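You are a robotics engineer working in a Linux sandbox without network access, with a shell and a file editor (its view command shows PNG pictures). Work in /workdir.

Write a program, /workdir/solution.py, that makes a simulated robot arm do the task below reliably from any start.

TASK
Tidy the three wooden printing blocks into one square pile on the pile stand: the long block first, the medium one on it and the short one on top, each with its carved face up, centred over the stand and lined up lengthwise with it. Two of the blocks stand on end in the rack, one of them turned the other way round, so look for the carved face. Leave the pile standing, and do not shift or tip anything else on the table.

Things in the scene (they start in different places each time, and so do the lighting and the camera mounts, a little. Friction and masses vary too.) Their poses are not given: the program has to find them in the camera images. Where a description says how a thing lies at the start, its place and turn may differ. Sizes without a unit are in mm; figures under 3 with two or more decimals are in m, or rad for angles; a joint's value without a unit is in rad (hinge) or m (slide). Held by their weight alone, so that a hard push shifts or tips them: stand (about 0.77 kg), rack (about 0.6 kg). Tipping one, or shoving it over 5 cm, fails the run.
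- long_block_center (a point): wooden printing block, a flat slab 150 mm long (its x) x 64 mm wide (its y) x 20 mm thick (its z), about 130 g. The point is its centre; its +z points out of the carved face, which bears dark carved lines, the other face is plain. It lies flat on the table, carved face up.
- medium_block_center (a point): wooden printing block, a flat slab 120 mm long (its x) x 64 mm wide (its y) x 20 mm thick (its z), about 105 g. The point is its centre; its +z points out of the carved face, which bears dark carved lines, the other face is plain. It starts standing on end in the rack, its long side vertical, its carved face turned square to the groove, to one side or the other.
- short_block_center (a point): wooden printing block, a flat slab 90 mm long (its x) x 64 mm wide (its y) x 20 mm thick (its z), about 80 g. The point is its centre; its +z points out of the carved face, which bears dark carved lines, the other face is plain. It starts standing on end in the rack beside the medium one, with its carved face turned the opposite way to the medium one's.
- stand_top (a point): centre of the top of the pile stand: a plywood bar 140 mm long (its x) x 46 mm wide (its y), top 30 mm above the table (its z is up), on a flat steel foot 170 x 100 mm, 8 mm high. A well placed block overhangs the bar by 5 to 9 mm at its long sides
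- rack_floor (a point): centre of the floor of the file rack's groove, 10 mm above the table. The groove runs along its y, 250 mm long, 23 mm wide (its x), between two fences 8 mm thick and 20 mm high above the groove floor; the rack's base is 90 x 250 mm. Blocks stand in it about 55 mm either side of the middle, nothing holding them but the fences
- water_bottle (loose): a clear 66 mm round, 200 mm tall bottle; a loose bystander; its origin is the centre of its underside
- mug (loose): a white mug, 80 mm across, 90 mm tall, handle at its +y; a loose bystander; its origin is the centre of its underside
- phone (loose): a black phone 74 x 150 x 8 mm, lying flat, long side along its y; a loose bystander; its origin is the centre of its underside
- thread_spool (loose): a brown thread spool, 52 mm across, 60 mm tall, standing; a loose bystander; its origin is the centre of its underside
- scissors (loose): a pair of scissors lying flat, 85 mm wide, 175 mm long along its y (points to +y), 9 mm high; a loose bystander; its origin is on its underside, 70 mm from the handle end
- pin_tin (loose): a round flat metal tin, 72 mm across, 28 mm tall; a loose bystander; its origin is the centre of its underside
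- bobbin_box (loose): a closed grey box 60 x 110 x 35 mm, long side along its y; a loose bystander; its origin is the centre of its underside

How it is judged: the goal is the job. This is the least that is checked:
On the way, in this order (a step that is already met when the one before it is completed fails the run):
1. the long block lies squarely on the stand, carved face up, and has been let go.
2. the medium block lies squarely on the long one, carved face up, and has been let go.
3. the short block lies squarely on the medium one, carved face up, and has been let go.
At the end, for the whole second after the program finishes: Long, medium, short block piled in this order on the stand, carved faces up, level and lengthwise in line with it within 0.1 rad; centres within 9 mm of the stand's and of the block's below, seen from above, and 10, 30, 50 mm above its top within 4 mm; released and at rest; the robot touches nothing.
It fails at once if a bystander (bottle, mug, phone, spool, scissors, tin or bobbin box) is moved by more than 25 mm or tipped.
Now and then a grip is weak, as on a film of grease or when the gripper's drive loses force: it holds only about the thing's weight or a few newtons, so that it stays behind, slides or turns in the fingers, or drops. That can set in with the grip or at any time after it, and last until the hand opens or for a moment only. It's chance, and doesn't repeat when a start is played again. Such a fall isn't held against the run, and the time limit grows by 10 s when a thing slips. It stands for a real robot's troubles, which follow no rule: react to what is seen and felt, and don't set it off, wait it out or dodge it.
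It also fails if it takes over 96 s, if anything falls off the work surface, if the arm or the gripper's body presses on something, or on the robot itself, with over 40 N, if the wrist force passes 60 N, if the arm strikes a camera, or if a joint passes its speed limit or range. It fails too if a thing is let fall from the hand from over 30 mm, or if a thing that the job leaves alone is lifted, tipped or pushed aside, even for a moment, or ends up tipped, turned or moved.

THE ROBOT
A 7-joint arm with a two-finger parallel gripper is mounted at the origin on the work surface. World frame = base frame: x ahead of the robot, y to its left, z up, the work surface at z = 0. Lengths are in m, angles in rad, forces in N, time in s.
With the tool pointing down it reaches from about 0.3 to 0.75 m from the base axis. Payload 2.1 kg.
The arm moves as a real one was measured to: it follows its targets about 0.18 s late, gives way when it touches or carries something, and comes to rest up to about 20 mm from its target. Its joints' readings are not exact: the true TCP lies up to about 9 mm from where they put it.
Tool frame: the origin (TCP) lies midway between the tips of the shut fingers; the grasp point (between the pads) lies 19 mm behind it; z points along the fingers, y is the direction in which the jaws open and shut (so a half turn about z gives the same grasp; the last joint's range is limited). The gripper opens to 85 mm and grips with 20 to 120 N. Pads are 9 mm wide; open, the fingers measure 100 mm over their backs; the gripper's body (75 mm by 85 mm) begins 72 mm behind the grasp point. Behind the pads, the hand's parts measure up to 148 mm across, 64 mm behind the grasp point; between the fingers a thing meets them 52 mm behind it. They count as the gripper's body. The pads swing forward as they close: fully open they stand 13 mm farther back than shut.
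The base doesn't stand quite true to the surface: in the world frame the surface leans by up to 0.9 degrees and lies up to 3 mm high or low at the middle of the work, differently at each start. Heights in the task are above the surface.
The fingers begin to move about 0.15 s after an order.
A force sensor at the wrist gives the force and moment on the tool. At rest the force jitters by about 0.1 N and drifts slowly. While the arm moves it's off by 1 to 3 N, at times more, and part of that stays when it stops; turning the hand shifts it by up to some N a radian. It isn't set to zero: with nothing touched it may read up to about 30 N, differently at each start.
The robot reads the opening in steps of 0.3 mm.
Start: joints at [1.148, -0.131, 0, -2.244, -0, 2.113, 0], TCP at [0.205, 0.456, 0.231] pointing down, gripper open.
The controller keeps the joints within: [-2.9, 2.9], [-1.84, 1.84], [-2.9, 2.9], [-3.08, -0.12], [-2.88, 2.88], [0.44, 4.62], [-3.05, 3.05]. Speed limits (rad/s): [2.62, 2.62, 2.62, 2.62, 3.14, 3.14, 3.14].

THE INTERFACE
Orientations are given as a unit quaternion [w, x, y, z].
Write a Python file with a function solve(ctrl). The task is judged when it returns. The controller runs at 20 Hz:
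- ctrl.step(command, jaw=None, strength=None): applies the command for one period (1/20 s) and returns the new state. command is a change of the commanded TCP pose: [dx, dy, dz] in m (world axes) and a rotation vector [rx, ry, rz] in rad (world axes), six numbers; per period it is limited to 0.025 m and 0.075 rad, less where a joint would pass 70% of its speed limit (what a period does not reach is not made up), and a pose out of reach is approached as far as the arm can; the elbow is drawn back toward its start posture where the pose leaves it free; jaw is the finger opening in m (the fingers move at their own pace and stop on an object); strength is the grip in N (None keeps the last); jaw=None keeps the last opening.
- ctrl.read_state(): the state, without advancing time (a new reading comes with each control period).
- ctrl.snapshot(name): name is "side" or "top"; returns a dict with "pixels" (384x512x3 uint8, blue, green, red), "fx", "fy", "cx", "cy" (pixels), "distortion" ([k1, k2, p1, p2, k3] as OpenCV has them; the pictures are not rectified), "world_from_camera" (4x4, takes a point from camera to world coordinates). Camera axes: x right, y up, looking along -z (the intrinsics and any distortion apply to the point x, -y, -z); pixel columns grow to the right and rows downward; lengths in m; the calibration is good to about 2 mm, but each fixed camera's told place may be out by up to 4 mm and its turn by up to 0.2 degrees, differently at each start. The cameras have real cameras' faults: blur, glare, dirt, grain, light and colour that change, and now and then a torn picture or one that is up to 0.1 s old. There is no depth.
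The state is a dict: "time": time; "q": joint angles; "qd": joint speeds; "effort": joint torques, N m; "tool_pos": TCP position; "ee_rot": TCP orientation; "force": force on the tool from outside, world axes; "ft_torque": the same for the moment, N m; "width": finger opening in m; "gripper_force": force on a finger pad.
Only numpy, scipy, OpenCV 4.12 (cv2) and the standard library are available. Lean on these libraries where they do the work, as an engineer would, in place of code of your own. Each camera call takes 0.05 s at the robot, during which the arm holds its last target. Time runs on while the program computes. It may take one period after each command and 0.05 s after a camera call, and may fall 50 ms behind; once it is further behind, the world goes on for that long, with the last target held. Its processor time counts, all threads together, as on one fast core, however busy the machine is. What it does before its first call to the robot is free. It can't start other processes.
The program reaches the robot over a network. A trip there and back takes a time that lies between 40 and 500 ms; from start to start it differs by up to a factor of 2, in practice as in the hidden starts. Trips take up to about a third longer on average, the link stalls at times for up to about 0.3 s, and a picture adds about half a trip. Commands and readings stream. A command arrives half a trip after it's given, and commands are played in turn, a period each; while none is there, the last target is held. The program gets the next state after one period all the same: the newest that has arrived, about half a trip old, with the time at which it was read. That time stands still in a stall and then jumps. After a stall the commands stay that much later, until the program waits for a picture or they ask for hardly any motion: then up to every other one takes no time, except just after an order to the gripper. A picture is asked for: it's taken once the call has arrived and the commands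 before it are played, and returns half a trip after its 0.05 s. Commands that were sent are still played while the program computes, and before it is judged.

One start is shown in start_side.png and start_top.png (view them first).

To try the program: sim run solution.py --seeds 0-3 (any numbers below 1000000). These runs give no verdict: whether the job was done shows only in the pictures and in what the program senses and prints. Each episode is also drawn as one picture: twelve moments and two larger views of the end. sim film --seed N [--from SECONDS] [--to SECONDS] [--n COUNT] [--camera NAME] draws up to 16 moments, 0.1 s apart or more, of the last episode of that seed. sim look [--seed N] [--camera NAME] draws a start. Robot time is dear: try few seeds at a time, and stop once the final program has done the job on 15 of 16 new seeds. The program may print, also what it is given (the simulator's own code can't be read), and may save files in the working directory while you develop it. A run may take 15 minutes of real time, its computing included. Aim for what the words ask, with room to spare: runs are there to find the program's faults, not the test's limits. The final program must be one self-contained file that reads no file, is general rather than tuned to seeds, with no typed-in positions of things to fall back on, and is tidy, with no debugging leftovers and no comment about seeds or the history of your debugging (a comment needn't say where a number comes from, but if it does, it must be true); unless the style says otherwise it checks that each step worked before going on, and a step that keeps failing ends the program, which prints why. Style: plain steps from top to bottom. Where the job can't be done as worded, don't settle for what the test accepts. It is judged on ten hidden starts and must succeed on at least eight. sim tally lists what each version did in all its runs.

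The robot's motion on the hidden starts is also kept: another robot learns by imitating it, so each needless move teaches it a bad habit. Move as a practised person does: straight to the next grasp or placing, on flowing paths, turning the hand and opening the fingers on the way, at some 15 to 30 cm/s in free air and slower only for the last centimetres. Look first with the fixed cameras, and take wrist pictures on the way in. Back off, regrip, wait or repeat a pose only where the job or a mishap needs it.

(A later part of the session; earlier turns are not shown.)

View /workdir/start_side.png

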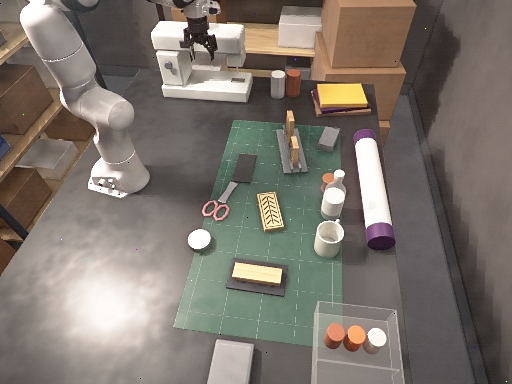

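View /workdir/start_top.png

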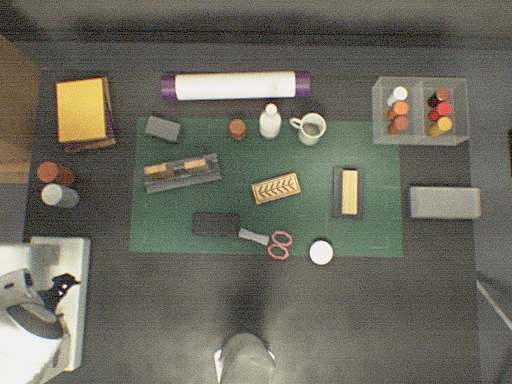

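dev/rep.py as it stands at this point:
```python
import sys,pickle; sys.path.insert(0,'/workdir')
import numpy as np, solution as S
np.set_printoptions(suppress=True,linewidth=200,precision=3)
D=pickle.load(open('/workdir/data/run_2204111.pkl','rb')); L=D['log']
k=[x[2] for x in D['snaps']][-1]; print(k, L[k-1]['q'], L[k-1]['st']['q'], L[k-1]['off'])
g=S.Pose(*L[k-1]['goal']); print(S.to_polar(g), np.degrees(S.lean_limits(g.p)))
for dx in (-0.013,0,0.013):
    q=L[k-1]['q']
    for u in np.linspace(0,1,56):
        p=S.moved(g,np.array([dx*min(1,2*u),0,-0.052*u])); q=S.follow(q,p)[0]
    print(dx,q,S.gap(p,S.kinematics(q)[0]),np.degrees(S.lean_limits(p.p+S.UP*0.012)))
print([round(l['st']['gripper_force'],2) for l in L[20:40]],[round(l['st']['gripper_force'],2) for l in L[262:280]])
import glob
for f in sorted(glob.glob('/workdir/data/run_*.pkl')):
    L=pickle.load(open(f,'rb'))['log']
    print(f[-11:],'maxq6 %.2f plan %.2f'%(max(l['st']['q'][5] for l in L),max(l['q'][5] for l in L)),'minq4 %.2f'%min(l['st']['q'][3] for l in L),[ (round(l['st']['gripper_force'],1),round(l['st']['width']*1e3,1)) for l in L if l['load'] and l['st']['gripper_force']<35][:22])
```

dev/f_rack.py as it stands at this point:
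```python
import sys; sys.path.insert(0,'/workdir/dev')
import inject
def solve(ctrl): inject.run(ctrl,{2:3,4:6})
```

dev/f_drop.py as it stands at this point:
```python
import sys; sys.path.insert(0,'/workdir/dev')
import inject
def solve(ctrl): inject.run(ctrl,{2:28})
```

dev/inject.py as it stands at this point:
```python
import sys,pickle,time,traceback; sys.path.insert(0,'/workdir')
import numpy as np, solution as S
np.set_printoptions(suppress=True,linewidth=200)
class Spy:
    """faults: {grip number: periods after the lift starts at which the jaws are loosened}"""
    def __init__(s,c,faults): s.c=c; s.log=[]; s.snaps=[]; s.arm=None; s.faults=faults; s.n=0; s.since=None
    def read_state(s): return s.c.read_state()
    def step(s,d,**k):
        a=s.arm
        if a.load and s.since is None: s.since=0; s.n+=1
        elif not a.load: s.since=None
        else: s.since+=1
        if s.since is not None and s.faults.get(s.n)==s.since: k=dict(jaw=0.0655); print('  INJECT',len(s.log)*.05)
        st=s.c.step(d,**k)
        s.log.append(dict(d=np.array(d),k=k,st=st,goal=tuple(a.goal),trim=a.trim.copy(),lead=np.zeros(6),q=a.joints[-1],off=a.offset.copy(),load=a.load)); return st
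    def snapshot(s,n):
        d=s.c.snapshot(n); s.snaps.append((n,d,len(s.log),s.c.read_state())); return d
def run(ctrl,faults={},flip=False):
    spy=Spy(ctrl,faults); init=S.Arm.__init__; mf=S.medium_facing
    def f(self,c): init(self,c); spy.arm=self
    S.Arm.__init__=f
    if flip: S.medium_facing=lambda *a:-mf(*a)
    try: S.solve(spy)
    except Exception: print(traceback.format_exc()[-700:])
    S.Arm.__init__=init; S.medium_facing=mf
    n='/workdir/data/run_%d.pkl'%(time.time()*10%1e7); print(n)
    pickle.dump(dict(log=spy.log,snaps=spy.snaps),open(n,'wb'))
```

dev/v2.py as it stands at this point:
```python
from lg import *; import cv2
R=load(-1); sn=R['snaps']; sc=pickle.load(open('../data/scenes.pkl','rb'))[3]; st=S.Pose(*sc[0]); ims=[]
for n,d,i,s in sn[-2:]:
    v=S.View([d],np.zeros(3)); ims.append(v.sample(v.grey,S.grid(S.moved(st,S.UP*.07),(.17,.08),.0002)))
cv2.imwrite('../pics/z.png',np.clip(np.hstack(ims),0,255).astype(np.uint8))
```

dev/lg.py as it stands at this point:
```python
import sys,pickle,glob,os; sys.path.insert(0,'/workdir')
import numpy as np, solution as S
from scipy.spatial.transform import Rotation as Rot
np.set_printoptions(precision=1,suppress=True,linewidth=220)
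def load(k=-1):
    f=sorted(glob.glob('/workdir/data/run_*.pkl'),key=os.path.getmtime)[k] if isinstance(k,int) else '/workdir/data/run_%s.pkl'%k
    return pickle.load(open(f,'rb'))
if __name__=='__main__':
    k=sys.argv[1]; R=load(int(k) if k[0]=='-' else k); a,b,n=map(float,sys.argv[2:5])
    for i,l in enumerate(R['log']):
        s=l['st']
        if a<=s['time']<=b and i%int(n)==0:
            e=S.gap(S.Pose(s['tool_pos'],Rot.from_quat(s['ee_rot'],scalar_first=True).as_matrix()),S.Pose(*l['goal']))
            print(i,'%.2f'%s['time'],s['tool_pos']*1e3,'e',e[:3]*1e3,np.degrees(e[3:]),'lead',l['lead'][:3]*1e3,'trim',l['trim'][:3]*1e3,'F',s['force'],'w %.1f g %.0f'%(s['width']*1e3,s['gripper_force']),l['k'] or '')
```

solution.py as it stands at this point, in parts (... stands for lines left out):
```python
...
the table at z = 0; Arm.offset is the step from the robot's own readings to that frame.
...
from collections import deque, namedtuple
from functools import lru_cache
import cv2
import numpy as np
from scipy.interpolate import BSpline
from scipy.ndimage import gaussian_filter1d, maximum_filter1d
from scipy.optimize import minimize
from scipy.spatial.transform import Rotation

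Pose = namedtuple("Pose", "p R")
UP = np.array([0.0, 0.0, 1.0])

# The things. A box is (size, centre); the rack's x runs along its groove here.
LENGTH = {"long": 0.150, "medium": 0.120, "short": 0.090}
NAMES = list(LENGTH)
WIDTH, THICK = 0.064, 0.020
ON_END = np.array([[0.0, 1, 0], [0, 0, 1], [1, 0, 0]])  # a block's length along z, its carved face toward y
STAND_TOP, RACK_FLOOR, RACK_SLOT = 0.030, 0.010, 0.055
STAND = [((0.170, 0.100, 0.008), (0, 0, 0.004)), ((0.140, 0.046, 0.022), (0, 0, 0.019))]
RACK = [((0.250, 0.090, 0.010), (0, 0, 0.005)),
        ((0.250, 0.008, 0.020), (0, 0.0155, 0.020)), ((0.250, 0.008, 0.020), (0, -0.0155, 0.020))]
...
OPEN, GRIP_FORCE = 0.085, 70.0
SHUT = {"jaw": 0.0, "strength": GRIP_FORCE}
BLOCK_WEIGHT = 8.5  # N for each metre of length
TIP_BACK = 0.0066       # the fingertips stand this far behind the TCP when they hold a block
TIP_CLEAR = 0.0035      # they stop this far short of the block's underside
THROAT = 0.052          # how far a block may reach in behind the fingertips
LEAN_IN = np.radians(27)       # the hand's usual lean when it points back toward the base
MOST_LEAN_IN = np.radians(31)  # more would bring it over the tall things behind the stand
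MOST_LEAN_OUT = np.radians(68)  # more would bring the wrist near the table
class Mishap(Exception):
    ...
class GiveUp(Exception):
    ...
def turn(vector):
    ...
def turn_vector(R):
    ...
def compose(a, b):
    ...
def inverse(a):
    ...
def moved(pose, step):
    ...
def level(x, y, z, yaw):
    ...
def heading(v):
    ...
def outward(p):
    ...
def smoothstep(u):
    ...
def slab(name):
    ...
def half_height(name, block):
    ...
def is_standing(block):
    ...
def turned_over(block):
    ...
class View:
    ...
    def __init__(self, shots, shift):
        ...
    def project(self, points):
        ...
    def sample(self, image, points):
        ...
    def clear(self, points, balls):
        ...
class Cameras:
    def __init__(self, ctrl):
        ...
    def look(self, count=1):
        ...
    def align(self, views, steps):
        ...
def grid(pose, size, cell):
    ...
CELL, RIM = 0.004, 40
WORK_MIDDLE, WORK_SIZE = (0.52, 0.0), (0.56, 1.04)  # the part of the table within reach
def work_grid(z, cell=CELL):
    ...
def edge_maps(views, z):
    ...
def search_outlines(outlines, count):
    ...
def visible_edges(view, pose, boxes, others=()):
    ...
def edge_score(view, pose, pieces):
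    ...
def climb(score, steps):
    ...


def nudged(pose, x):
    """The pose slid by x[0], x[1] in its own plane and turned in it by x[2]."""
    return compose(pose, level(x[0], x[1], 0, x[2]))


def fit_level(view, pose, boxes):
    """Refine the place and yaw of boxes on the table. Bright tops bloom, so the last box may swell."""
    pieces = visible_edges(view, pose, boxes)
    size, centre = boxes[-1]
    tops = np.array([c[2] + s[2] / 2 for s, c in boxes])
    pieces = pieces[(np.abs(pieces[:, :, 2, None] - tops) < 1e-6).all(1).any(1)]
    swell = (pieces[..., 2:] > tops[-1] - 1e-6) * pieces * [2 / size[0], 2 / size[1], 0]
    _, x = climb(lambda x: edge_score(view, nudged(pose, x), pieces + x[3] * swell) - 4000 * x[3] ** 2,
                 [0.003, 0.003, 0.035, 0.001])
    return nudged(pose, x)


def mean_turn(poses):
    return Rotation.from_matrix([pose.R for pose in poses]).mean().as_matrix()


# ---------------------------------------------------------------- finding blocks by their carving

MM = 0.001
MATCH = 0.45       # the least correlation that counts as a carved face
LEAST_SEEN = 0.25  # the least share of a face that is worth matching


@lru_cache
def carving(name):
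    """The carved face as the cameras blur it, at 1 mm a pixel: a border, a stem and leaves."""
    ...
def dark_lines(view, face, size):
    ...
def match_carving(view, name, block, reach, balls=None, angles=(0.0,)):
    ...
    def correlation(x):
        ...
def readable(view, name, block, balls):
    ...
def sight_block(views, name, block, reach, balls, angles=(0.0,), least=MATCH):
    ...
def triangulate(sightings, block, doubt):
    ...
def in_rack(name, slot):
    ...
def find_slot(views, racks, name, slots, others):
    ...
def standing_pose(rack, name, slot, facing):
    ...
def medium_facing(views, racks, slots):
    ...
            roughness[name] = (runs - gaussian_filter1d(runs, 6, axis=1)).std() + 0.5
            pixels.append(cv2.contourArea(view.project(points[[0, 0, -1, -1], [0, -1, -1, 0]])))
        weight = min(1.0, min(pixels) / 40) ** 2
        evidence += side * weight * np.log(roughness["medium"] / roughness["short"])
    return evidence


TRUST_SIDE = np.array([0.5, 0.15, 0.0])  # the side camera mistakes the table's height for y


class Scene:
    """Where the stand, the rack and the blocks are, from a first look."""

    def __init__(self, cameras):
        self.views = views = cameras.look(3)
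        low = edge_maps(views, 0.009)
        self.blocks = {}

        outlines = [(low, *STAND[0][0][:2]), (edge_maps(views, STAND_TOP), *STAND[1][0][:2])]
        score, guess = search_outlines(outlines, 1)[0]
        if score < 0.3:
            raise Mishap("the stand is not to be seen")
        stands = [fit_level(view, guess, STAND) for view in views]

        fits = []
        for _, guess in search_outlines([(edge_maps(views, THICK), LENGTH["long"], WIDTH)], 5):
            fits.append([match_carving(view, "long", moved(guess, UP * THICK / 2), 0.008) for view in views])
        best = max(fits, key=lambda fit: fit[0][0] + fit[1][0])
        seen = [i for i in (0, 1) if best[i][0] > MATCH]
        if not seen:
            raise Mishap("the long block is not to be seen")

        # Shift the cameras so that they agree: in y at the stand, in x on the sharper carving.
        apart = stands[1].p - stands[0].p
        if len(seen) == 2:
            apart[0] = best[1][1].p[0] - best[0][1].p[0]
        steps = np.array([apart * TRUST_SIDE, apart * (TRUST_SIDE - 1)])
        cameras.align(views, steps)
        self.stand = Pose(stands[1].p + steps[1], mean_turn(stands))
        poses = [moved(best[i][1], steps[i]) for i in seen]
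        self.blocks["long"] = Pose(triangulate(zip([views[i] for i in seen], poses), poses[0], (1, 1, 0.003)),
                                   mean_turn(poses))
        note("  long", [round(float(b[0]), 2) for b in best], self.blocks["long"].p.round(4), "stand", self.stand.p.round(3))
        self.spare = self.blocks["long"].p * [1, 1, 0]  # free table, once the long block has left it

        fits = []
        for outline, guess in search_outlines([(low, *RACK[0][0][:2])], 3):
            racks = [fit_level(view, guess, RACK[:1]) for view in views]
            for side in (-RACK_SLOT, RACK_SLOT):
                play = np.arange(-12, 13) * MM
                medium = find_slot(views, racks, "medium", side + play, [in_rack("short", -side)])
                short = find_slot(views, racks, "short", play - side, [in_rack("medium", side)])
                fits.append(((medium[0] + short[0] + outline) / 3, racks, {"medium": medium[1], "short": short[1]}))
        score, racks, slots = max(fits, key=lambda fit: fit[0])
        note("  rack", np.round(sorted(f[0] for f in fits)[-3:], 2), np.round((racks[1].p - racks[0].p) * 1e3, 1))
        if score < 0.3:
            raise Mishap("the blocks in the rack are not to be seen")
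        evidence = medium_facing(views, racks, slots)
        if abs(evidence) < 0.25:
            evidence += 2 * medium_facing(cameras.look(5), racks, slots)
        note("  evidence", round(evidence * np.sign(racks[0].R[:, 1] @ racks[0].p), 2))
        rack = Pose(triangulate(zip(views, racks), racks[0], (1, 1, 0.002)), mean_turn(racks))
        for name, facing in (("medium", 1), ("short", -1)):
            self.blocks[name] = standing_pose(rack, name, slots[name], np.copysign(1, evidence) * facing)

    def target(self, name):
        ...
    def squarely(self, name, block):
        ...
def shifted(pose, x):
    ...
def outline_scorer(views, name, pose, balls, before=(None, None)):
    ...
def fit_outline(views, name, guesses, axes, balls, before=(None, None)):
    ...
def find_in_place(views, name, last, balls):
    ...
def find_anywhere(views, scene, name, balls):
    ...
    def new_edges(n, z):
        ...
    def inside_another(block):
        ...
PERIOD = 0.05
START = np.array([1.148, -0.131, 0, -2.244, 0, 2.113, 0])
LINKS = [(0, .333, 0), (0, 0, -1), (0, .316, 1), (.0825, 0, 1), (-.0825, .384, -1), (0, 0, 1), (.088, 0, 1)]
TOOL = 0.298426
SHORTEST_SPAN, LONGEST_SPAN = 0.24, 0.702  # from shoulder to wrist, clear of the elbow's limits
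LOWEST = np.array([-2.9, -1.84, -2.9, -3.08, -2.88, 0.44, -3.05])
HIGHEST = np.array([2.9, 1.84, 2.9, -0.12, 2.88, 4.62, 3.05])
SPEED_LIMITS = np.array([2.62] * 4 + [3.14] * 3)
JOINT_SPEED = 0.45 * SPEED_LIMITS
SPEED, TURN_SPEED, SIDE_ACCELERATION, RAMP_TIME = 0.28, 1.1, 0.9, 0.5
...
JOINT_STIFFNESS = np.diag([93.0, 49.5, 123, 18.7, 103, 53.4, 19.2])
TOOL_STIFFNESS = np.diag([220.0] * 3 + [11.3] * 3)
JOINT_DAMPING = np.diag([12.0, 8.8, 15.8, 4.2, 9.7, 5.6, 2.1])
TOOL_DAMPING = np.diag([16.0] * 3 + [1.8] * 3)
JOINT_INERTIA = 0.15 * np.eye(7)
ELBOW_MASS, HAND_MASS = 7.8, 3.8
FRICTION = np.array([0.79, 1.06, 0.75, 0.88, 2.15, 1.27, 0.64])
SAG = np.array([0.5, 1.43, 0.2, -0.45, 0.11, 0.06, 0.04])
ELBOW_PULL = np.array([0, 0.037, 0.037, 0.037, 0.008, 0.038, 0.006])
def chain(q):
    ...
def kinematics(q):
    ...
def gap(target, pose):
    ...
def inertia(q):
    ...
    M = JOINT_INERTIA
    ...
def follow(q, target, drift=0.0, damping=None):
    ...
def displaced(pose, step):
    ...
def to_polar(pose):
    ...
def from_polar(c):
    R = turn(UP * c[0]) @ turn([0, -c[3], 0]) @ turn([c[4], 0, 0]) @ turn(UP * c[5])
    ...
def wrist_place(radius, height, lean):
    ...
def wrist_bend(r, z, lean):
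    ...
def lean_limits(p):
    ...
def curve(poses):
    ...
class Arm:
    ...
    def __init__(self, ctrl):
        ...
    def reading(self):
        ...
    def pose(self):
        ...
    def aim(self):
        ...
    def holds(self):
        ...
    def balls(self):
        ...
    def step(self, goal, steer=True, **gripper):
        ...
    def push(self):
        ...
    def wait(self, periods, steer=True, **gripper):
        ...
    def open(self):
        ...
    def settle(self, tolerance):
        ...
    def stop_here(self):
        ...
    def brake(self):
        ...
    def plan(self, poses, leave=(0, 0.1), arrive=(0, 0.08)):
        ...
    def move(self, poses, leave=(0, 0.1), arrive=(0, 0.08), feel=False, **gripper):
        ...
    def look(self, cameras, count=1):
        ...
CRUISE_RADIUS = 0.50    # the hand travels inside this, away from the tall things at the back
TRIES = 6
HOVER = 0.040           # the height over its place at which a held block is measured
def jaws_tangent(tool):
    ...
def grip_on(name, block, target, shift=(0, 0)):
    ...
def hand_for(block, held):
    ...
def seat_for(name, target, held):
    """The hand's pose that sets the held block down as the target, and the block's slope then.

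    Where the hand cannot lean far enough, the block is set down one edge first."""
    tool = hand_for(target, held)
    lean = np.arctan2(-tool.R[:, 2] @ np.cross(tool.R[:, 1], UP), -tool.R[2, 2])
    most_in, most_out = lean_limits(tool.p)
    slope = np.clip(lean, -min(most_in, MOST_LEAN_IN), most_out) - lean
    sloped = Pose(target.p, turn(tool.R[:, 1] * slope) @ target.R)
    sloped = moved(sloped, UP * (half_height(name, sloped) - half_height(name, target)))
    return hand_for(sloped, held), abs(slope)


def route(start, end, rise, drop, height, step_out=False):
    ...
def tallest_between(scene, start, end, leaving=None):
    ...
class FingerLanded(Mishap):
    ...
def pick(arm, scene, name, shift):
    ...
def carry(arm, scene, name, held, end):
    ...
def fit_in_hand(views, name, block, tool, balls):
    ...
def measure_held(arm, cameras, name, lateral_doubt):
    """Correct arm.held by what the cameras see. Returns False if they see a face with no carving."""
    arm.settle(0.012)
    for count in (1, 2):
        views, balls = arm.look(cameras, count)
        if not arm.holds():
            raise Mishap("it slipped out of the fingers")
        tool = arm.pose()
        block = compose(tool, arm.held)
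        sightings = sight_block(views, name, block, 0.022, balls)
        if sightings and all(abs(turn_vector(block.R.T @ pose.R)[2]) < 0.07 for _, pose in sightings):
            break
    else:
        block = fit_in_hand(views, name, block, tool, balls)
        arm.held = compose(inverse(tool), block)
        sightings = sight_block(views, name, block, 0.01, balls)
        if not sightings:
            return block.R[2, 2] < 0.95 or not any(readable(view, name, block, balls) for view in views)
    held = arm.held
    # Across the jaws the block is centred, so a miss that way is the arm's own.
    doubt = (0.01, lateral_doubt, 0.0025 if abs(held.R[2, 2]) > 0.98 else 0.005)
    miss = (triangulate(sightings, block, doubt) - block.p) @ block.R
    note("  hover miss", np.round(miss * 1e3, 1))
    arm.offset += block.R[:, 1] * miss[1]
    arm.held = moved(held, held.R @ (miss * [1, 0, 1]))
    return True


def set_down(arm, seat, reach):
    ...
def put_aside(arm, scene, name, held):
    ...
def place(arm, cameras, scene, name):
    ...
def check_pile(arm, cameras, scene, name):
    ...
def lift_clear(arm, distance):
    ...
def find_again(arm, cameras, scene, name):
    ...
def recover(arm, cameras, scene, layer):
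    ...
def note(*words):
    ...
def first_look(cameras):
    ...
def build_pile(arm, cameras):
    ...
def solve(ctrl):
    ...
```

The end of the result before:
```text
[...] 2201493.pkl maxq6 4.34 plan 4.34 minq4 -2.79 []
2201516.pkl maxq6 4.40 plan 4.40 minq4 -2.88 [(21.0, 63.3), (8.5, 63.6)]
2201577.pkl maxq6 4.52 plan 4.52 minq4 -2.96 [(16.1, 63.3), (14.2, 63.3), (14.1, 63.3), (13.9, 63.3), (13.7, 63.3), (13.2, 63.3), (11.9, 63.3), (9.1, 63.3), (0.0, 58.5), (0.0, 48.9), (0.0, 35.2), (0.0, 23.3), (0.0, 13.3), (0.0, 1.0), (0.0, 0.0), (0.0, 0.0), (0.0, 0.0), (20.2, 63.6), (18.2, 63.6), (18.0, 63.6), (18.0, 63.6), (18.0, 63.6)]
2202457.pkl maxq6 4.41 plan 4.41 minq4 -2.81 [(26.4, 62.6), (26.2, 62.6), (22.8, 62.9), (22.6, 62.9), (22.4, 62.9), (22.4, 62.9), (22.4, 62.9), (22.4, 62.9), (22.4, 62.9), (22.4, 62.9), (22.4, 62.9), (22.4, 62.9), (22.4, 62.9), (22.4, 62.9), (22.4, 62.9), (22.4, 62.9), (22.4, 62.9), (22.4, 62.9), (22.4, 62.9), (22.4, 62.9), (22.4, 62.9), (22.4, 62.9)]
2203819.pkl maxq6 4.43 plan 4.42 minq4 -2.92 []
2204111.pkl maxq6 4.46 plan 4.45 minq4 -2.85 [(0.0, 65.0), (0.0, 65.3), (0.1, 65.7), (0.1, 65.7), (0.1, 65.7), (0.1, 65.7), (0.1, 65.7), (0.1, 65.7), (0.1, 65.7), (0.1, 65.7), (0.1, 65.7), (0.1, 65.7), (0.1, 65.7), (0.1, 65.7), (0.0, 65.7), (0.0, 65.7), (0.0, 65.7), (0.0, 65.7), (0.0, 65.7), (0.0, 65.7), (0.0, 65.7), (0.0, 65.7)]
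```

```bash
cd /workdir && cat > dev/replay.py <<'E'
import sys,pickle; sys.path.insert(0,'/workdir')
import numpy as np, solution as S
np.set_printoptions(suppress=True,linewidth=200,precision=3)
class Replay:
    def __init__(s,r):
        D=pickle.load(open(f'/workdir/data/run_{r}.pkl','rb')); s.L=D['log']; s.sn=D['snaps']; s.i=s.j=0; s.st=s.sn[0][3]
    def read_state(s): return s.st
    def step(s,d,**k): s.st=s.L[s.i]['st']; s.i+=1; return s.st
    def snapshot(s,n): x=s.sn[s.j]; s.j+=1; s.st=x[3]; assert x[0]==n; return x[1]
if __name__=='__main__':
    plan=S.Arm.plan
    def p(self,poses,*a,**k):
        try: return plan(self,poses,*a,**k)
        except S.Mishap:
            path=S.curve([self.goal]+[S.moved(x,-self.offset) for x in poses]); q=self.joints[-1]
            for c in path[::1]:
                q=S.follow(q,S.from_polar(c))[0]
            print(path[0],path[-1],q,S.gap(S.from_polar(c),S.kinematics(q)[0])); raise SystemExit
    S.Arm.plan=p
    S.solve(Replay(sys.argv[1]))
E
OMP_NUM_THREADS=1 python3 dev/replay.py 2204111 | tail -5
```

```text
medium 11.0
  grip 62.6 76 [-0.001  0.    -0.001  0.001  0.003 -0.002]
  sight medium [(0.63, [-13.5, 0.9], -0.1), (0.15, [13.1, -10.3], 5.7)]
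  hover miss [-13.2   0.7   0.6]
[-0.032  0.55   0.101  1.101  0.083  0.042] [-0.033  0.537  0.049  1.128  0.085  0.04 ] [-0.246  0.831  0.102 -2.675 -0.183  4.609 -0.153] [ 0. -0. -0.  0. -0.  0.]
```

```bash
cd /workdir && cat > dev/rep.py <<'E'
import sys; sys.path.insert(0,'/workdir'); sys.path.insert(0,'/workdir/dev')
import numpy as np, solution as S, replay
sf=S.seat_for
def f(name,target,held):
    r=sf(name,target,held); t=S.hand_for(target,held)
    print(name,'unsloped',S.to_polar(t),'limits',S.lean_limits(t.p),'seat',S.to_polar(r[0]),r[1],S.jaws_tangent(t),t.R[:,1]); return r
S.seat_for=f
try: S.solve(replay.Replay('2204111'))
except Exception as e: print(repr(e))
E
OMP_NUM_THREADS=1 python3 dev/rep.py | head -22
```

```text
  long [0.89, 0.89] [ 0.498 -0.343  0.011] stand [ 0.551 -0.019  0.   ]
  rack [0.37 0.38 0.54] [-1.3 -4.2  0. ]
  evidence 2.22
long 0.1
  table touch 8.4 [-0.     0.001  0.008 -0.006  0.001  0.004]
  grip 60.5 78 [ 0.001  0.001  0.001  0.001 -0.001  0.003]
long unsloped [-0.034  0.55   0.028 -0.    -0.     0.095] limits (np.float64(0.7853981633974483), np.float64(1.064650843716541)) seat [-0.034  0.55   0.028 -0.    -0.     0.095] 0.0 True [ 0.062 -0.998  0.   ]
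  sight long [(0.0, [0.0, 0.0], 0.0), (0.83, [6.0, 0.6], 0.7)]
  hover miss [ 5.9  0.5 -0.1]
long unsloped [-0.033  0.556  0.028 -0.    -0.     0.094] limits (np.float64(0.767944870877505), np.float64(1.0733774899765127)) seat [-0.033  0.556  0.028 -0.    -0.     0.094] 0.0 True [ 0.062 -0.998  0.   ]
  seat [ 0.001  0.001 -0.002  0.001 -0.003  0.003]
  sight long [(0.0, [0.0, 0.0], 0.0), (0.78, [0.5, -1.1], 0.7)]
medium 11.0
  grip 62.6 76 [-0.001  0.    -0.001  0.001  0.003 -0.002]
medium unsloped [-0.035  0.55   0.054  1.095  0.086  0.044] limits (np.float64(0.7853981633974483), np.float64(1.090830782496456)) seat [-0.035  0.55   0.054  1.101  0.086  0.043] 0.006169723244332959 True [ 0.062 -0.998  0.   ]
  sight medium [(0.63, [-13.5, 0.9], -0.1), (0.15, [13.1, -10.3], 5.7)]
  hover miss [-13.2   0.7   0.6]
medium unsloped [-0.037  0.537  0.053  1.095  0.088  0.045] limits (np.float64(0.7853981633974483), np.float64(1.064650843716541)) seat [-0.037  0.537  0.055  1.127  0.089  0.042] 0.03234966202424805 True [ 0.062 -0.998  0.   ]
medium block: the path is out of the arm's reach 19.4
medium unsloped [-0.604  0.598  0.074 -0.474  0.    -0.   ] limits (np.float64(0.619591884457987), np.float64(1.1868238913561442)) seat [-0.604  0.598  0.074 -0.474  0.    -0.   ] 0.0 True [-0.568 -0.823  0.   ]
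medium block: the block did not come to rest on anything 24.4
medium unsloped [-0.604  0.598  0.074 -0.474  0.    -0.   ] limits (np.float64(0.619591884457987), np.float64(1.1868238913561442)) seat [-0.604  0.598  0.074 -0.474  0.    -0.   ] 0.0 True [-0.568 -0.823  0.   ]
```

```bash
cd /workdir && python3 - <<'E'
s=open('solution.py').read()
s=s.replace("""    sloped = Pose(target.p, turn(tool.R[:, 1] * slope) @ target.R)
    sloped = moved(sloped, UP * (half_height(name, sloped) - half_height(name, target)))
    return hand_for(sloped, held), abs(slope)
""","""    sloped = Pose(target.p, turn(tool.R[:, 1] * slope) @ tool.R @ held.R)
    sloped = moved(sloped, UP * (half_height(name, sloped) - half_height(name, target)))
    return compose(sloped, inverse(held)), abs(slope)
""")
s=s.replace("""        if sightings and all(abs(turn_vector(block.R.T @ pose.R)[2]) < 0.07 for _, pose in sightings):
            break
""","""        square = [view for view, pose in sightings if abs(turn_vector(block.R.T @ pose.R)[2]) < 0.07]
        agreed = all(view in square for view in views if readable(view, name, block, balls))
        if square and len(square) == len(sightings) and agreed:
            break
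""")
open('solution.py','w').write(s)
s=open('dev/inject.py').read()
s=s.replace("""        if s.since is not None and s.faults.get(s.n)==s.since: k=dict(jaw=0.0655); print('  INJECT',len(s.log)*.05)
""","""        if s.since is not None and s.n in s.faults:
            t0,dur=s.faults[s.n]
            if s.since==t0: k=dict(jaw=0.0655); print('  INJECT',len(s.log)*.05)
            if s.since==t0+dur: k=dict(jaw=0.0)
""")
open('dev/inject.py','w').write(s)
E
for r in 2201201 2201493 2201516 2202457; do OMP_NUM_THREADS=1 python3 dev/replay.py $r 2>&1 | grep -c "hover miss"; done
mk(){ printf "import sys; sys.path.insert(0,'/workdir/dev')\nimport inject\ndef solve(ctrl): inject.run(ctrl,$2)\n" > dev/$1.py; }
mk f_rack "{2:(3,10),4:(7,8)}"; mk f_drop "{2:(28,8)}"
sim run dev/f_rack.py --seeds 23; sim run dev/f_drop.py --seeds 24
```

```text
3
3
3
3
seed 23: ran (53.05 s, 3.21 s of it while the program computed)
  peaks (forces smoothed over 0.04 s; joint_speed as a share of its limit): {'wrist_N': 12.86, 'joint_speed': 0.46}
  printed:
      long [0.89, 0.89] [ 0.498  -0.3434  0.0115] stand [ 0.551 -0.019  0.   ]
      rack [0.37 0.38 0.54] [-1.3 -4.2  0. ]
      evidence 2.22
    long 0.0
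      table touch 8.3 [-0.0002  0.0008  0.0083 -0.0062  0.0004  0.0036]
      grip 60.9 78 [ 0.001   0.0015  0.0013  0.0011 -0.0008  0.0025]
      sight long [(0.0, [0.0, 0.0], 0.0), (0.82, [6.0, 0.6], 0.7)]
      hover miss [ 6.   0.5 -0.1]
      seat [ 0.0008  0.0011 -0.0019  0.0012 -0.0026  0.0034]
      sight long [(0.0, [0.0, 0.0], 0.0), (0.77, [0.5, -1.2], 0.7)]
    medium 11.0
      grip 62.6 76 [-0.0003  0.0006 -0.0005  0.0014  0.0019 -0.0021]
      INJECT 12.75
    medium block: the block slipped out of the fingers 16.5
      anywhere [(0.47, [0.609, 0.184, 0.066], [1.0, 0.0, 0.0]), (0.3, [0.604, -0.015, 0.064], [1.0, 0.0, 0.0]), (0.47, [0.609, 0.184, 0.068], [1.0, 0.0, 0.0])]
      found [0.609 0.184 0.068] [1. 0. 0.]
      sight long [(0.87, [1.9, 0.3], -0.6), (0.83, [0.1, 0.1], 0.0)]
      found [ 0.552 -0.019  0.04 ] [0. 0. 1.]
    medium 22.1
      grip 62.6 78 [-0.0001  0.0002 -0.003  -0.0037  0.0043  0.001 ]
      sight medium [(0.88, [4.6, 2.4], -1.1), (0.85, [7.2, -3.8], -0.3)]
      hover miss [6.4 1.9 6. ]
      seat [ 0.0008 -0.     -0.0002 -0.0012 -0.0047  0.0008]
      sight medium [(0.86, [1.5, -0.7], -1.5), (0.81, [-0.2, -0.9], -0.7)]
    short 31.2
      grip 60.2 75 [-0.001  -0.0004  0.0001 -0.0006 -0.0008 -0.0009]
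      INJECT 29.150000000000002
    short block: the block slipped out of the fingers 36.1
      anywhere [(0.47, [0.557, 0.29, 0.053], [1.0, 0.0, 0.0])]
      found [0.557 0.29  0.053] [1. 0. 0.]
      sight medium [(0.87, [0.9, 0.1], 0.1), (0.82, [-0.8, -0.2], 0.8)]
      found [ 0.551 -0.019  0.06 ] [0. 0. 1.]
    short 41.4
      grip 60.2 77 [ 0.0004 -0.0001 -0.0011 -0.0012 -0.0006 -0.002 ]
      sight short [(0.0, [0.0, 0.0], 0.0), (0.76, [-6.9, -4.9], 0.2)]
      hover miss [-6.9 -1.  -3.8]
      seat [-0.0003 -0.0007  0.0033 -0.0058 -0.0014  0.0024]
      sight short [(0.0, [0.0, 0.0], 0.0), (0.84, [0.2, 2.2], 0.8)]
    The pile stands.
    /workdir/data/run_2208129.pkl
seed 23 drawn, picture: /workdir/pics/film_33_23.png
1 run
seed 24: ran (40.25 s, 1.02 s of it while the program computed)
  peaks (forces smoothed over 0.04 s; joint_speed as a share of its limit): {'wrist_N': 14.38, 'joint_speed': 0.54}
  printed:
      long [0.87, 0.65] [ 0.5683 -0.1353  0.0266] stand [ 0.509 -0.359  0.   ]
      rack [0.39 0.41 0.49] [0.8 2.9 0. ]
      evidence 1.97
    long 0.0
      grip 59.2 76 [ 0.002   0.0003  0.003  -0.0012 -0.0097  0.0036]
      sight long [(0.0, [0.0, 0.0], 0.0), (0.78, [-11.9, -1.7], 1.0)]
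      hover miss [-11.8  -1.6   0.1]
      seat [-0.0002  0.0007  0.0133  0.0023  0.0035 -0.0001]
      sight long [(0.0, [0.0, 0.0], 0.0), (0.88, [1.3, -6.5], 1.8)]
      sight long [(0.0, [0.0, 0.0], 0.0), (0.88, [1.3, -6.5], 1.7)]
    long block: the block does not lie squarely on the pile 10.7
      sight long [(0.0, [0.0, 0.0], 0.0), (0.87, [0.1, -0.1], -0.2)]
      found [ 0.508 -0.352  0.04 ] [0. 0. 1.]
    long 11.0
      grip 60.5 79 [ 0.0004 -0.0004  0.0002 -0.0042 -0.0018  0.002 ]
      sight long [(0.0, [0.0, 0.0], 0.0), (0.87, [-1.9, -6.7], -0.8)]
      hover miss [-2.  -6.1  0.7]
      INJECT 12.0
      seat [ 0.0044 -0.0017  0.0004 -0.0029 -0.0057 -0.0007]
      sight long [(0.0, [0.0, 0.0], 0.0), (0.84, [-4.0, 0.4], -0.9)]
    medium 17.1
      grip 62.6 76 [-0.0014  0.0007 -0.0019  0.0043  0.0021 -0.0006]
      sight medium [(0.89, [1.4, 5.1], 0.2), (0.91, [-1.3, -4.9], -1.0)]
      hover miss [-0.   1.1  7.9]
      seat [ 0.001  -0.0004 -0.0043 -0.0026 -0.0061  0.0011]
      sight medium [(0.87, [0.8, 2.7], -0.1), (0.92, [-6.2, 1.5], 0.1)]
    short 27.7
      grip 58.8 74 [-0.0016 -0.0004 -0.0005  0.0004 -0.005  -0.0017]
      sight short [(0.0, [0.0, 0.0], 0.0), (0.8, [1.5, -2.5], -0.1)]
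      hover miss [ 1.  -1.1 -2.3]
      seat [-0.0012 -0.0011  0.0049 -0.      0.0037  0.0019]
      sight short [(0.0, [0.0, 0.0], 0.0), (0.89, [1.0, -0.7], -0.2)]
    The pile stands.
    /workdir/data/run_2208564.pkl
seed 24 drawn, picture: /workdir/pics/film_34_24.png
1 run
```

```bash
cd /workdir && cat > dev/rep.py <<'E'
import sys; sys.path.insert(0,'/workdir'); sys.path.insert(0,'/workdir/dev')
import numpy as np, solution as S, replay, cv2
c=S.Cameras(replay.Replay('2208564')); views=c.look(3)
for sc,g in S.search_outlines([(S.edge_maps(views, S.THICK), .15, S.WIDTH)], 5):
    print(round(sc,2),g.p,S.heading(g.R[:,0]),[(round(s,2),p.p) for s,p in [S.match_carving(v,'long',S.moved(g,S.UP*.01),0.008) for v in views]],[(round(s,2),p.p) for s,p in [S.match_carving(v,'long',S.moved(g,S.UP*.01),0.025) for v in views]])
low=S.edge_maps(views,0.009); g=S.search_outlines([(low,.17,.1),(S.edge_maps(views,.03),.14,.046)],1)[0]; print(g,[S.fit_level(v,g[1],S.STAND).p for v in views])
sn=c.ctrl.sn
cv2.imwrite('pics/z.png',np.hstack([cv2.resize(sn[i][1]['pixels'][60:330,130:400],None,fx=3,fy=3,interpolation=cv2.INTER_CUBIC) for i in (0,1)]))
E
OMP_NUM_THREADS=1 python3 dev/rep.py
```

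View /workdir/pics/z.png

```text
0.66 [ 0.57  -0.138  0.   ] 1.9198621771937623 [(np.float64(0.87), array([ 0.571, -0.137,  0.01 ])), (np.float64(0.65), array([ 0.568, -0.13 ,  0.01 ]))] [(np.float64(0.87), array([ 0.571, -0.137,  0.01 ])), (np.float64(0.85), array([ 0.574, -0.149,  0.01 ]))]
0.58 [ 0.506 -0.358  0.   ] 2.9670597283903604 [(np.float64(0.15), array([ 0.514, -0.354,  0.01 ])), (np.float64(0.11), array([ 0.514, -0.354,  0.01 ]))] [(np.float64(0.12), array([ 0.514, -0.354,  0.01 ])), (np.float64(0.17), array([ 0.486, -0.338,  0.01 ]))]
0.57 [0.722 0.29  0.   ] 2.0943951023931953 [(np.float64(0.07), array([0.716, 0.296, 0.01 ])), (np.float64(0.09), array([0.725, 0.284, 0.01 ]))] [(np.float64(0.11), array([0.717, 0.273, 0.01 ])), (np.float64(0.18), array([0.743, 0.271, 0.01 ]))]
0.52 [0.738 0.258 0.   ] 2.0943951023931953 [(np.float64(0.1), array([0.735, 0.265, 0.01 ])), (np.float64(0.13), array([0.736, 0.249, 0.01 ]))] [(np.float64(0.11), array([0.717, 0.273, 0.01 ])), (np.float64(0.17), array([0.753, 0.255, 0.01 ]))]
0.52 [ 0.578 -0.166  0.   ] 1.9198621771937623 [(np.float64(0.63), array([ 0.578, -0.157,  0.01 ])), (np.float64(0.71), array([ 0.581, -0.168,  0.01 ]))] [(np.float64(0.63), array([ 0.578, -0.157,  0.01 ])), (np.float64(0.85), array([ 0.574, -0.149,  0.01 ]))]
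(np.float32(0.43814254), Pose(p=array([ 0.506, -0.37 ,  0.   ]), R=array([[-0.996, -0.087,  0.   ],
       [ 0.087, -0.996,  0.   ],
       [ 0.   ,  0.   ,  1.   ]]))) [array([ 0.505, -0.357,  0.   ]), array([ 0.507, -0.371,  0.   ])]
```

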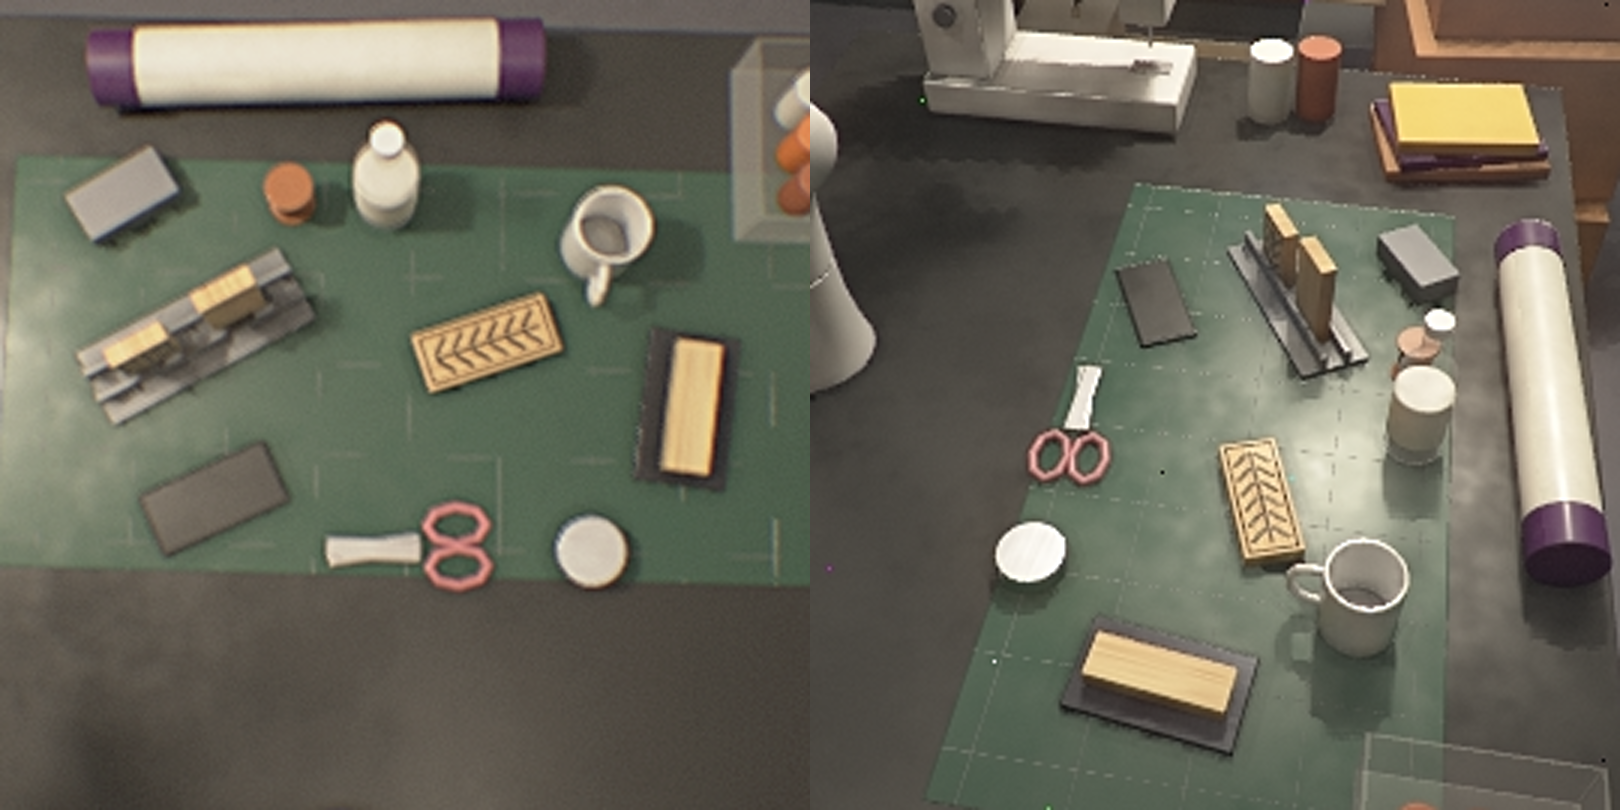

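```bash
cd /workdir && cat dev/t_survey.py | head -30; cat > dev/surv2.py <<'E'
import sys,glob,os,time,pickle; sys.path.insert(0,'/workdir'); sys.path.insert(0,'/workdir/dev')
import numpy as np, solution as S, replay, cv2
cv2.setNumThreads(1)
S.note=lambda *a:None
seen=set()
for f in sorted(glob.glob('/workdir/data/run_*.pkl')):
    r=f[-11:-4]; c=S.Cameras(replay.Replay(r)); t=time.process_time()
    try: sc=S.Scene(c)
    except Exception as e: print(r,repr(e)); continue
    k=tuple(sc.stand.p.round(2))
    if k in seen: continue
    seen.add(k)
    print(r,'%.2fs'%(time.process_time()-t),'apart',((c.shifts[0]-c.shifts[1])*1e3).round(1),'stand',(sc.stand.p*1e3).round(1)[:2],'%.1f'%np.degrees(S.heading(sc.stand.R[:,0])),*[(b.p*1e3).round(1) for b in sc.blocks.values()])
E
OMP_NUM_THREADS=1 python3 dev/surv2.py > /tmp/a.txt; OMP_NUM_THREADS=1 python3 dev/t_survey.py > /tmp/a2.txt 2>&1
python3 - <<'E'
s=open('solution.py').read()
s=s.replace('''def fit_level(view, pose, boxes):
    """Refine the place and yaw of boxes on the table. Bright tops bloom, so the last box may swell."""
''','''def fit_level(view, pose, boxes, reach):
    """Refine the place and yaw of boxes on the table, first trying places within reach along y.

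    Bright tops bloom, so the last box may swell."""
''')
s=s.replace('''    swell = (pieces[..., 2:]''','''    places = [moved(pose, (x, y, 0)) for x in (-0.003, 0, 0.003) for y in np.arange(-reach, reach + MM, 2 * MM)]
    pose = max(places, key=lambda place: edge_score(view, place, pieces))
    swell = (pieces[..., 2:]''')
s=s.replace("fit_level(view, guess, STAND)","fit_level(view, guess, STAND, DISAGREE)")
s=s.replace("fit_level(view, guess, RACK[:1])","fit_level(view, guess, RACK[:1], DISAGREE / 2)")
s=s.replace('moved(guess, UP * THICK / 2), 0.008) for view','moved(guess, UP * THICK / 2), DISAGREE) for view')
s=s.replace('''TRUST_SIDE = np''','''DISAGREE = 0.020                         # how far apart the two cameras may place a thing on the table
TRUST_SIDE = np''')
s=s.replace("MM = 0.001\nMATCH","MATCH").replace("UP = np.array([0.0, 0.0, 1.0])\n","UP = np.array([0.0, 0.0, 1.0])\nMM = 0.001\n")
open('solution.py','w').write(s)
E
OMP_NUM_THREADS=1 python3 dev/surv2.py > /tmp/b.txt; OMP_NUM_THREADS=1 python3 dev/t_survey.py > /tmp/b2.txt 2>&1; paste -d'\n' /tmp/a.txt /tmp/b.txt; diff /tmp/a2.txt /tmp/b2.txt | cut -c1-220 | head -150
```

```text
import sys,time,pickle; sys.path.insert(0,'/workdir')
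import solution as S, numpy as np
from load import *
class Fake:
    def __init__(s,c): s.d={n:[d for m,d in c['snaps'] if m==n] for n in('top','side')}; s.i={'top':0,'side':0}
    def snapshot(s,n): s.i[n]+=1; return s.d[n][(s.i[n]-1)%len(s.d[n])]
out=[]
for i,c in enumerate(caps()):
    t=time.time(); print(i); cam=S.Cameras(Fake(c)); r=S.Scene(cam); r=(r.stand,r.stand,r.blocks); out.append([tuple(r[0]),tuple(r[1]),{k:tuple(v) for k,v in r[2].items()}]); print('  t %.2f'%(time.time()-t),(cam.shifts*1e3).round(1)[:,:2].tolist())
pickle.dump(out,open('/workdir/data/scenes.pkl','wb'))
2188422 0.39s apart [ 1.5 -1.   0. ] stand [ 569.8 -105.9] 6.8 [ 499.1 -350.9   10.7] [581.5 140.   69.7] [543.1 250.5  54.7]
2188422 0.39s apart [ 1.5 -1.   0. ] stand [ 569.8 -105.9] 6.8 [ 499.1 -350.9   10.7] [581.5 140.   69.7] [543.1 250.5  54.7]
2195805 0.35s apart [-1.5  1.1  0. ] stand [ 527.9 -299.7] 162.6 [509.7 -40.7  12.3] [597.8 130.1  72.2] [577.4 242.3  57.2]
2195805 0.39s apart [-1.5  1.1  0. ] stand [ 527.9 -299.8] 162.7 [509.7 -40.7  12.2] [597.7 130.1  72.3] [577.3 242.2  57.3]
2195870 0.35s apart [-0.8 -6.2  0. ] stand [498.6 -94.9] 163.3 [ 519.6 -315.8   13.1] [483.9 102.   70.1] [455.8 211.4  55.1]
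2195870 0.41s apart [-0.8 -6.2  0. ] stand [498.7 -94.9] 163.3 [ 519.6 -315.8   13.1] [483.9 101.9  70. ] [455.8 211.4  55. ]
2198900 0.38s apart [ 4.6 -5.6  0. ] stand [ 513.8 -154.3] 168.0 [ 463.1 -403.     8.4] [452.8  91.8  71. ] [442.8 200.3  56. ]
2198900 0.41s apart [ 4.6 -5.7  0. ] stand [ 513.9 -154.2] 168.0 [ 463.1 -403.     8.5] [452.9  91.7  71. ] [442.8 200.3  56. ]
2198958 0.37s apart [-0.8  4.   0. ] stand [ 543.5 -312.9] 157.7 [590.8 -34.5  13. ] [506.3 246.3  72. ] [558.7 151.8  57. ]
2198958 0.40s apart [-0.8  4.2  0. ] stand [ 543.5 -313. ] 157.8 [590.8 -34.5  12.8] [506.3 246.3  71.9] [559.2 150.9  56.9]
2199130 0.39s apart [-0.3 -5.3  0. ] stand [ 422.1 -307.6] 156.3 [ 557.6 -119.7   11.5] [496.6 292.8  70.8] [523.8 189.3  55.8]
2199130 0.42s apart [-0.3 -5.3  0. ] stand [ 422.2 -307.6] 156.4 [ 557.6 -119.6   11.5] [496.6 292.7  70.8] [523.8 189.3  55.8]
2199196 0.38s apart [1.5 4.9 0. ] stand [ 455.8 -388.7] 166.5 [ 569.5 -156.4    8.5] [524.8 107.1  66.9] [511.8 208.3  51.9]
2199196 0.42s apart [1.5 5.  0. ] stand [ 455.8 -388.7] 166.5 [ 569.5 -156.4    8.5] [524.8 107.2  67. ] [511.9 208.3  52. ]
2201493 0.37s apart [-5.4 -6.   0. ] stand [611.6 -85.7] 157.1 [ 472.9 -248.    12.4] [621.5 132.8  67.9] [567.  222.6  52.9]
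2201493 0.40s apart [-5.4 -6.1  0. ] stand [611.6 -85.8] 157.2 [ 472.9 -248.    12.4] [621.6 132.8  67.9] [567.1 222.6  52.9]
2201516 0.38s apart [1.6 3.4 0. ] stand [ 463.2 -330.1] 173.9 [ 494.3 -107.7    6.9] [526.2 190.5  63.8] [504.  298.2  48.8]
2201516 0.39s apart [1.6 3.4 0. ] stand [ 463.3 -330.1] 173.9 [ 494.3 -107.7    6.8] [526.1 190.6  63.8] [503.9 298.4  48.8]
2203819 0.37s apart [-1.   2.8  0. ] stand [ 491.7 -304.5] -1.7 [ 589.2 -137.9    9.2] [534.1 243.3  68.3] [564.4 140.6  53.3]
2203819 0.40s apart [-1.   2.9  0. ] stand [ 491.6 -304.6] -1.7 [ 589.2 -137.9    9.1] [534.1 243.3  68.3] [564.4 140.6  53.3]
2204111 0.36s apart [-4.3  2.7  0. ] stand [550.7 -18.5] 3.5 [ 498.  -343.4   11.5] [605.5 195.2  68. ] [555.7 297.8  53. ]
2204111 0.39s apart [-4.3  2.6  0. ] stand [550.6 -18.5] 3.4 [ 498.  -343.4   11.6] [605.5 195.2  68.1] [555.7 297.7  53.1]
2208564 0.38s apart [ -3.1 -13.9   0. ] stand [ 508.6 -359.2] 172.9 [ 568.3 -135.3   26.6] [598.6 134.7  71.4] [544.7 228.3  56.4]
2208564 0.42s apart [  3.5 -13.9   0. ] stand [ 505.3 -359.1] 172.9 [ 572.5 -139.1   11.7] [601.1 135.2  72.1] [548.8 228.5  57.1]
2,5c2,5
<   long [0.86, 0.91] [ 0.4655 -0.3373  0.0106] stand [ 0.533 -0.15   0.   ]
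<   rack [0.41 0.47 0.53] [-0.9  4.5  0. ]
<   evidence 1.18
<   t 0.42 [[1.8, -1.4], [-1.8, 8.0]]
---
>   long [0.86, 0.91] [ 0.4655 -0.3373  0.0107] stand [ 0.533 -0.15   0.   ]
>   rack [0.42 0.47 0.53] [ 1.9 -1.6  0. ]
>   evidence 1.35
>   t 0.41 [[1.8, -1.4], [-1.8, 8.1]]
7,8c7,8
<   long [0.88, 0.89] [ 0.4662 -0.3124  0.0104] stand [ 0.523 -0.173  0.   ]
<   rack [0.35 0.39 0.5 ] [-0.1  1.5  0. ]
---
>   long [0.88, 0.89] [ 0.4662 -0.3124  0.0105] stand [ 0.523 -0.173  0.   ]
>   rack [0.35 0.39 0.5 ] [-0.4  1.6  0. ]
10c10
<   t 0.36 [[-2.3, -0.2], [2.3, 0.9]]
---
>   t 0.41 [[-2.3, -0.2], [2.3, 0.9]]
12,15c12,15
<   long [0.86, 0.91] [ 0.5557 -0.3855  0.0076] stand [ 0.54  -0.057  0.   ]
<   rack [0.46 0.46 0.56] [-3.  -0.6  0. ]
<   evidence 0.51
<   t 0.36 [[0.4, 0.4], [-0.4, -2.3]]
---
>   long [0.86, 0.91] [ 0.5557 -0.3854  0.0077] stand [ 0.54  -0.057  0.   ]
>   rack [0.46 0.51 0.56] [-2.9 -0.7  0. ]
>   evidence 0.5
>   t 0.40 [[0.4, 0.4], [-0.4, -2.2]]
18c18
<   rack [0.42 0.45 0.53] [-0.4 -0.7  0. ]
---
>   rack [0.44 0.47 0.53] [-0.4 -0.6  0. ]
20c20
<   t 0.36 [[0.8, -0.1], [-0.8, 0.8]]
---
>   t 0.40 [[0.8, -0.1], [-0.8, 0.8]]
23,25c23,25
<   rack [0.4  0.42 0.54] [-0.3  7.8  0. ]
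<   evidence 2.01
<   t 0.35 [[0.6, -0.9], [-0.6, 4.9]]
---
>   rack [0.46 0.47 0.54] [-0.3  7.9  0. ]
>   evidence 2.03
>   t 0.40 [[0.6, -0.9], [-0.6, 5.0]]
27,30c27,30
<   long [0.83, 0.93] [ 0.4627 -0.3658  0.0107] stand [ 0.628 -0.113  0.   ]
<   rack [0.42 0.44 0.49] [-2.4 -0.8  0. ]
<   evidence 1.69
<   t 0.35 [[0.8, 0.3], [-0.8, -1.6]]
---
>   long [0.83, 0.93] [ 0.4627 -0.3659  0.0105] stand [ 0.628 -0.113  0.   ]
>   rack [0.42 0.44 0.49] [-2.5 -0.9  0. ]
>   evidence 1.7
>   t 0.39 [[0.8, 0.3], [-0.8, -1.7]]
32,35c32,35
<   long [0.86, 0.92] [ 0.4777 -0.3775  0.0111] stand [ 0.505 -0.085  0.   ]
<   rack [0.38 0.38 0.51] [1.6 0.7 0. ]
<   evidence 2.01
<   t 0.34 [[1.2, 0.7], [-1.2, -4.0]]
---
>   long [0.86, 0.92] [ 0.4778 -0.3773  0.0116] stand [ 0.508 -0.086  0.   ]
>   rack [0.38 0.41 0.51] [1.7 1.3 0. ]
>   evidence 1.99
>   t 0.40 [[1.2, 0.6], [-1.2, -3.5]]
37,38c37,38
<   long [0.82, 0.84] [ 0.5388 -0.0919  0.0102] stand [ 0.444 -0.342  0.   ]
<   rack [0.38 0.41 0.45] [-1.1 -0.6  0. ]
---
>   long [0.82, 0.84] [ 0.5388 -0.0919  0.0101] stand [ 0.444 -0.342  0.   ]
>   rack [0.39 0.41 0.45] [-1.  -0.5  0. ]
40c40
<   t 0.37 [[-3.9, -0.0], [3.9, 0.2]]
---
>   t 0.42 [[-3.9, -0.0], [3.9, 0.1]]
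43c43
<   rack [0.47 0.48 0.54] [0.2 0.2 0. ]
---
>   rack [0.46 0.48 0.54] [0.2 0.  0. ]
45c45
<   t 0.36 [[-0.4, -0.9], [0.4, 5.2]]
---
>   t 0.41 [[-0.4, -0.9], [0.4, 5.2]]
47,48c47,48
<   long [0.88, 0.77] [ 0.5097 -0.0407  0.0123] stand [ 0.528 -0.3    0.   ]
<   rack [0.43 0.45 0.53] [-0.6  3.8  0. ]
---
>   long [0.88, 0.77] [ 0.5097 -0.0407  0.0122] stand [ 0.528 -0.3    0.   ]
>   rack [0.48 0.5  0.53] [-0.7  3.9  0. ]
50c50
<   t 0.35 [[-0.7, 0.2], [0.7, -0.9]]
---
>   t 0.39 [[-0.7, 0.2], [0.7, -1.0]]
52,53c52,53
<   long [0.9, 0.85] [ 0.4795 -0.1242  0.0116] stand [ 0.498 -0.409  0.   ]
<   rack [0.46 0.46 0.49] [-0.8  2.9  0. ]
---
>   long [0.9, 0.85] [ 0.4795 -0.1242  0.0117] stand [ 0.498 -0.409  0.   ]
>   rack [0.46 0.47 0.49] [-0.8  2.7  0. ]
55c55
<   t 0.37 [[-1.0, 0.9], [1.0, -5.3]]
---
>   t 0.42 [[-1.0, 0.9], [1.0, -5.3]]
57,58c57,58
<   long [0.9, 0.89] [ 0.5069 -0.2828  0.0105] stand [ 0.479 -0.102  0.   ]
<   rack [0.36 0.41 0.49] [-0.3 -0.5  0. ]
---
>   long [0.9, 0.89] [ 0.5069 -0.2828  0.0104] stand [ 0.479 -0.102  0.   ]
>   rack [0.36 0.41 0.49] [-0.3 -0.9  0. ]
60c60
<   t 0.33 [[-2.8, -0.0], [2.8, 0.1]]
---
>   t 0.39 [[-2.8, -0.0], [2.8, 0.1]]
62,63c62,63
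<   long [0.8, 0.88] [ 0.405  -0.34    0.0109] stand [ 0.548 -0.093  0.   ]
<   rack [0.37 0.38 0.46] [1.  1.4 0. ]
---
>   long [0.8, 0.88] [ 0.405 -0.34   0.011] stand [ 0.548 -0.093  0.   ]
>   rack [0.37 0.38 0.46] [1.  1.5 0. ]
65c65
<   t 0.34 [[2.4, -0.1], [-2.4, 0.7]]
---
>   t 0.40 [[2.4, -0.1], [-2.4, 0.7]]
68,70c68,70
<   rack [0.36 0.44 0.5 ] [-0.5 -4.8  0. ]
<   evidence 2.61
<   t 0.35 [[-2.7, 0.5], [2.7, -2.7]]
---
>   rack [0.36 0.43 0.5 ] [-0.4 -4.8  0. ]
>   evidence 2.62
>   t 0.40 [[-2.7, 0.5], [2.7, -2.7]]
73c73
<   rack [0.42 0.48 0.5 ] [ 3.2 -8.7  0. ]
---
>   rack [0.45 0.47 0.5 ] [ 3.3 -8.9  0. ]
75c75
<   t 0.35 [[0.5, -0.2], [-0.5, 1.1]]
---
>   t 0.41 [[0.5, -0.2], [-0.5, 1.1]]
77,78c77,78
<   long [0.89, 0.9] [ 0.4786 -0.3217  0.0091] stand [ 0.542 -0.055  0.   ]
<   rack [0.48 0.5  0.55] [ 0.4 -2.   0. ]
---
>   long [0.89, 0.9] [ 0.4786 -0.3218  0.0092] stand [ 0.542 -0.055  0.   ]
>   rack [0.48 0.5  0.55] [ 0.5 -1.9  0. ]
80c80
<   t 0.35 [[0.3, -0.6], [-0.3, 3.2]]
---
>   t 0.42 [[0.4, -0.6], [-0.4, 3.3]]
```

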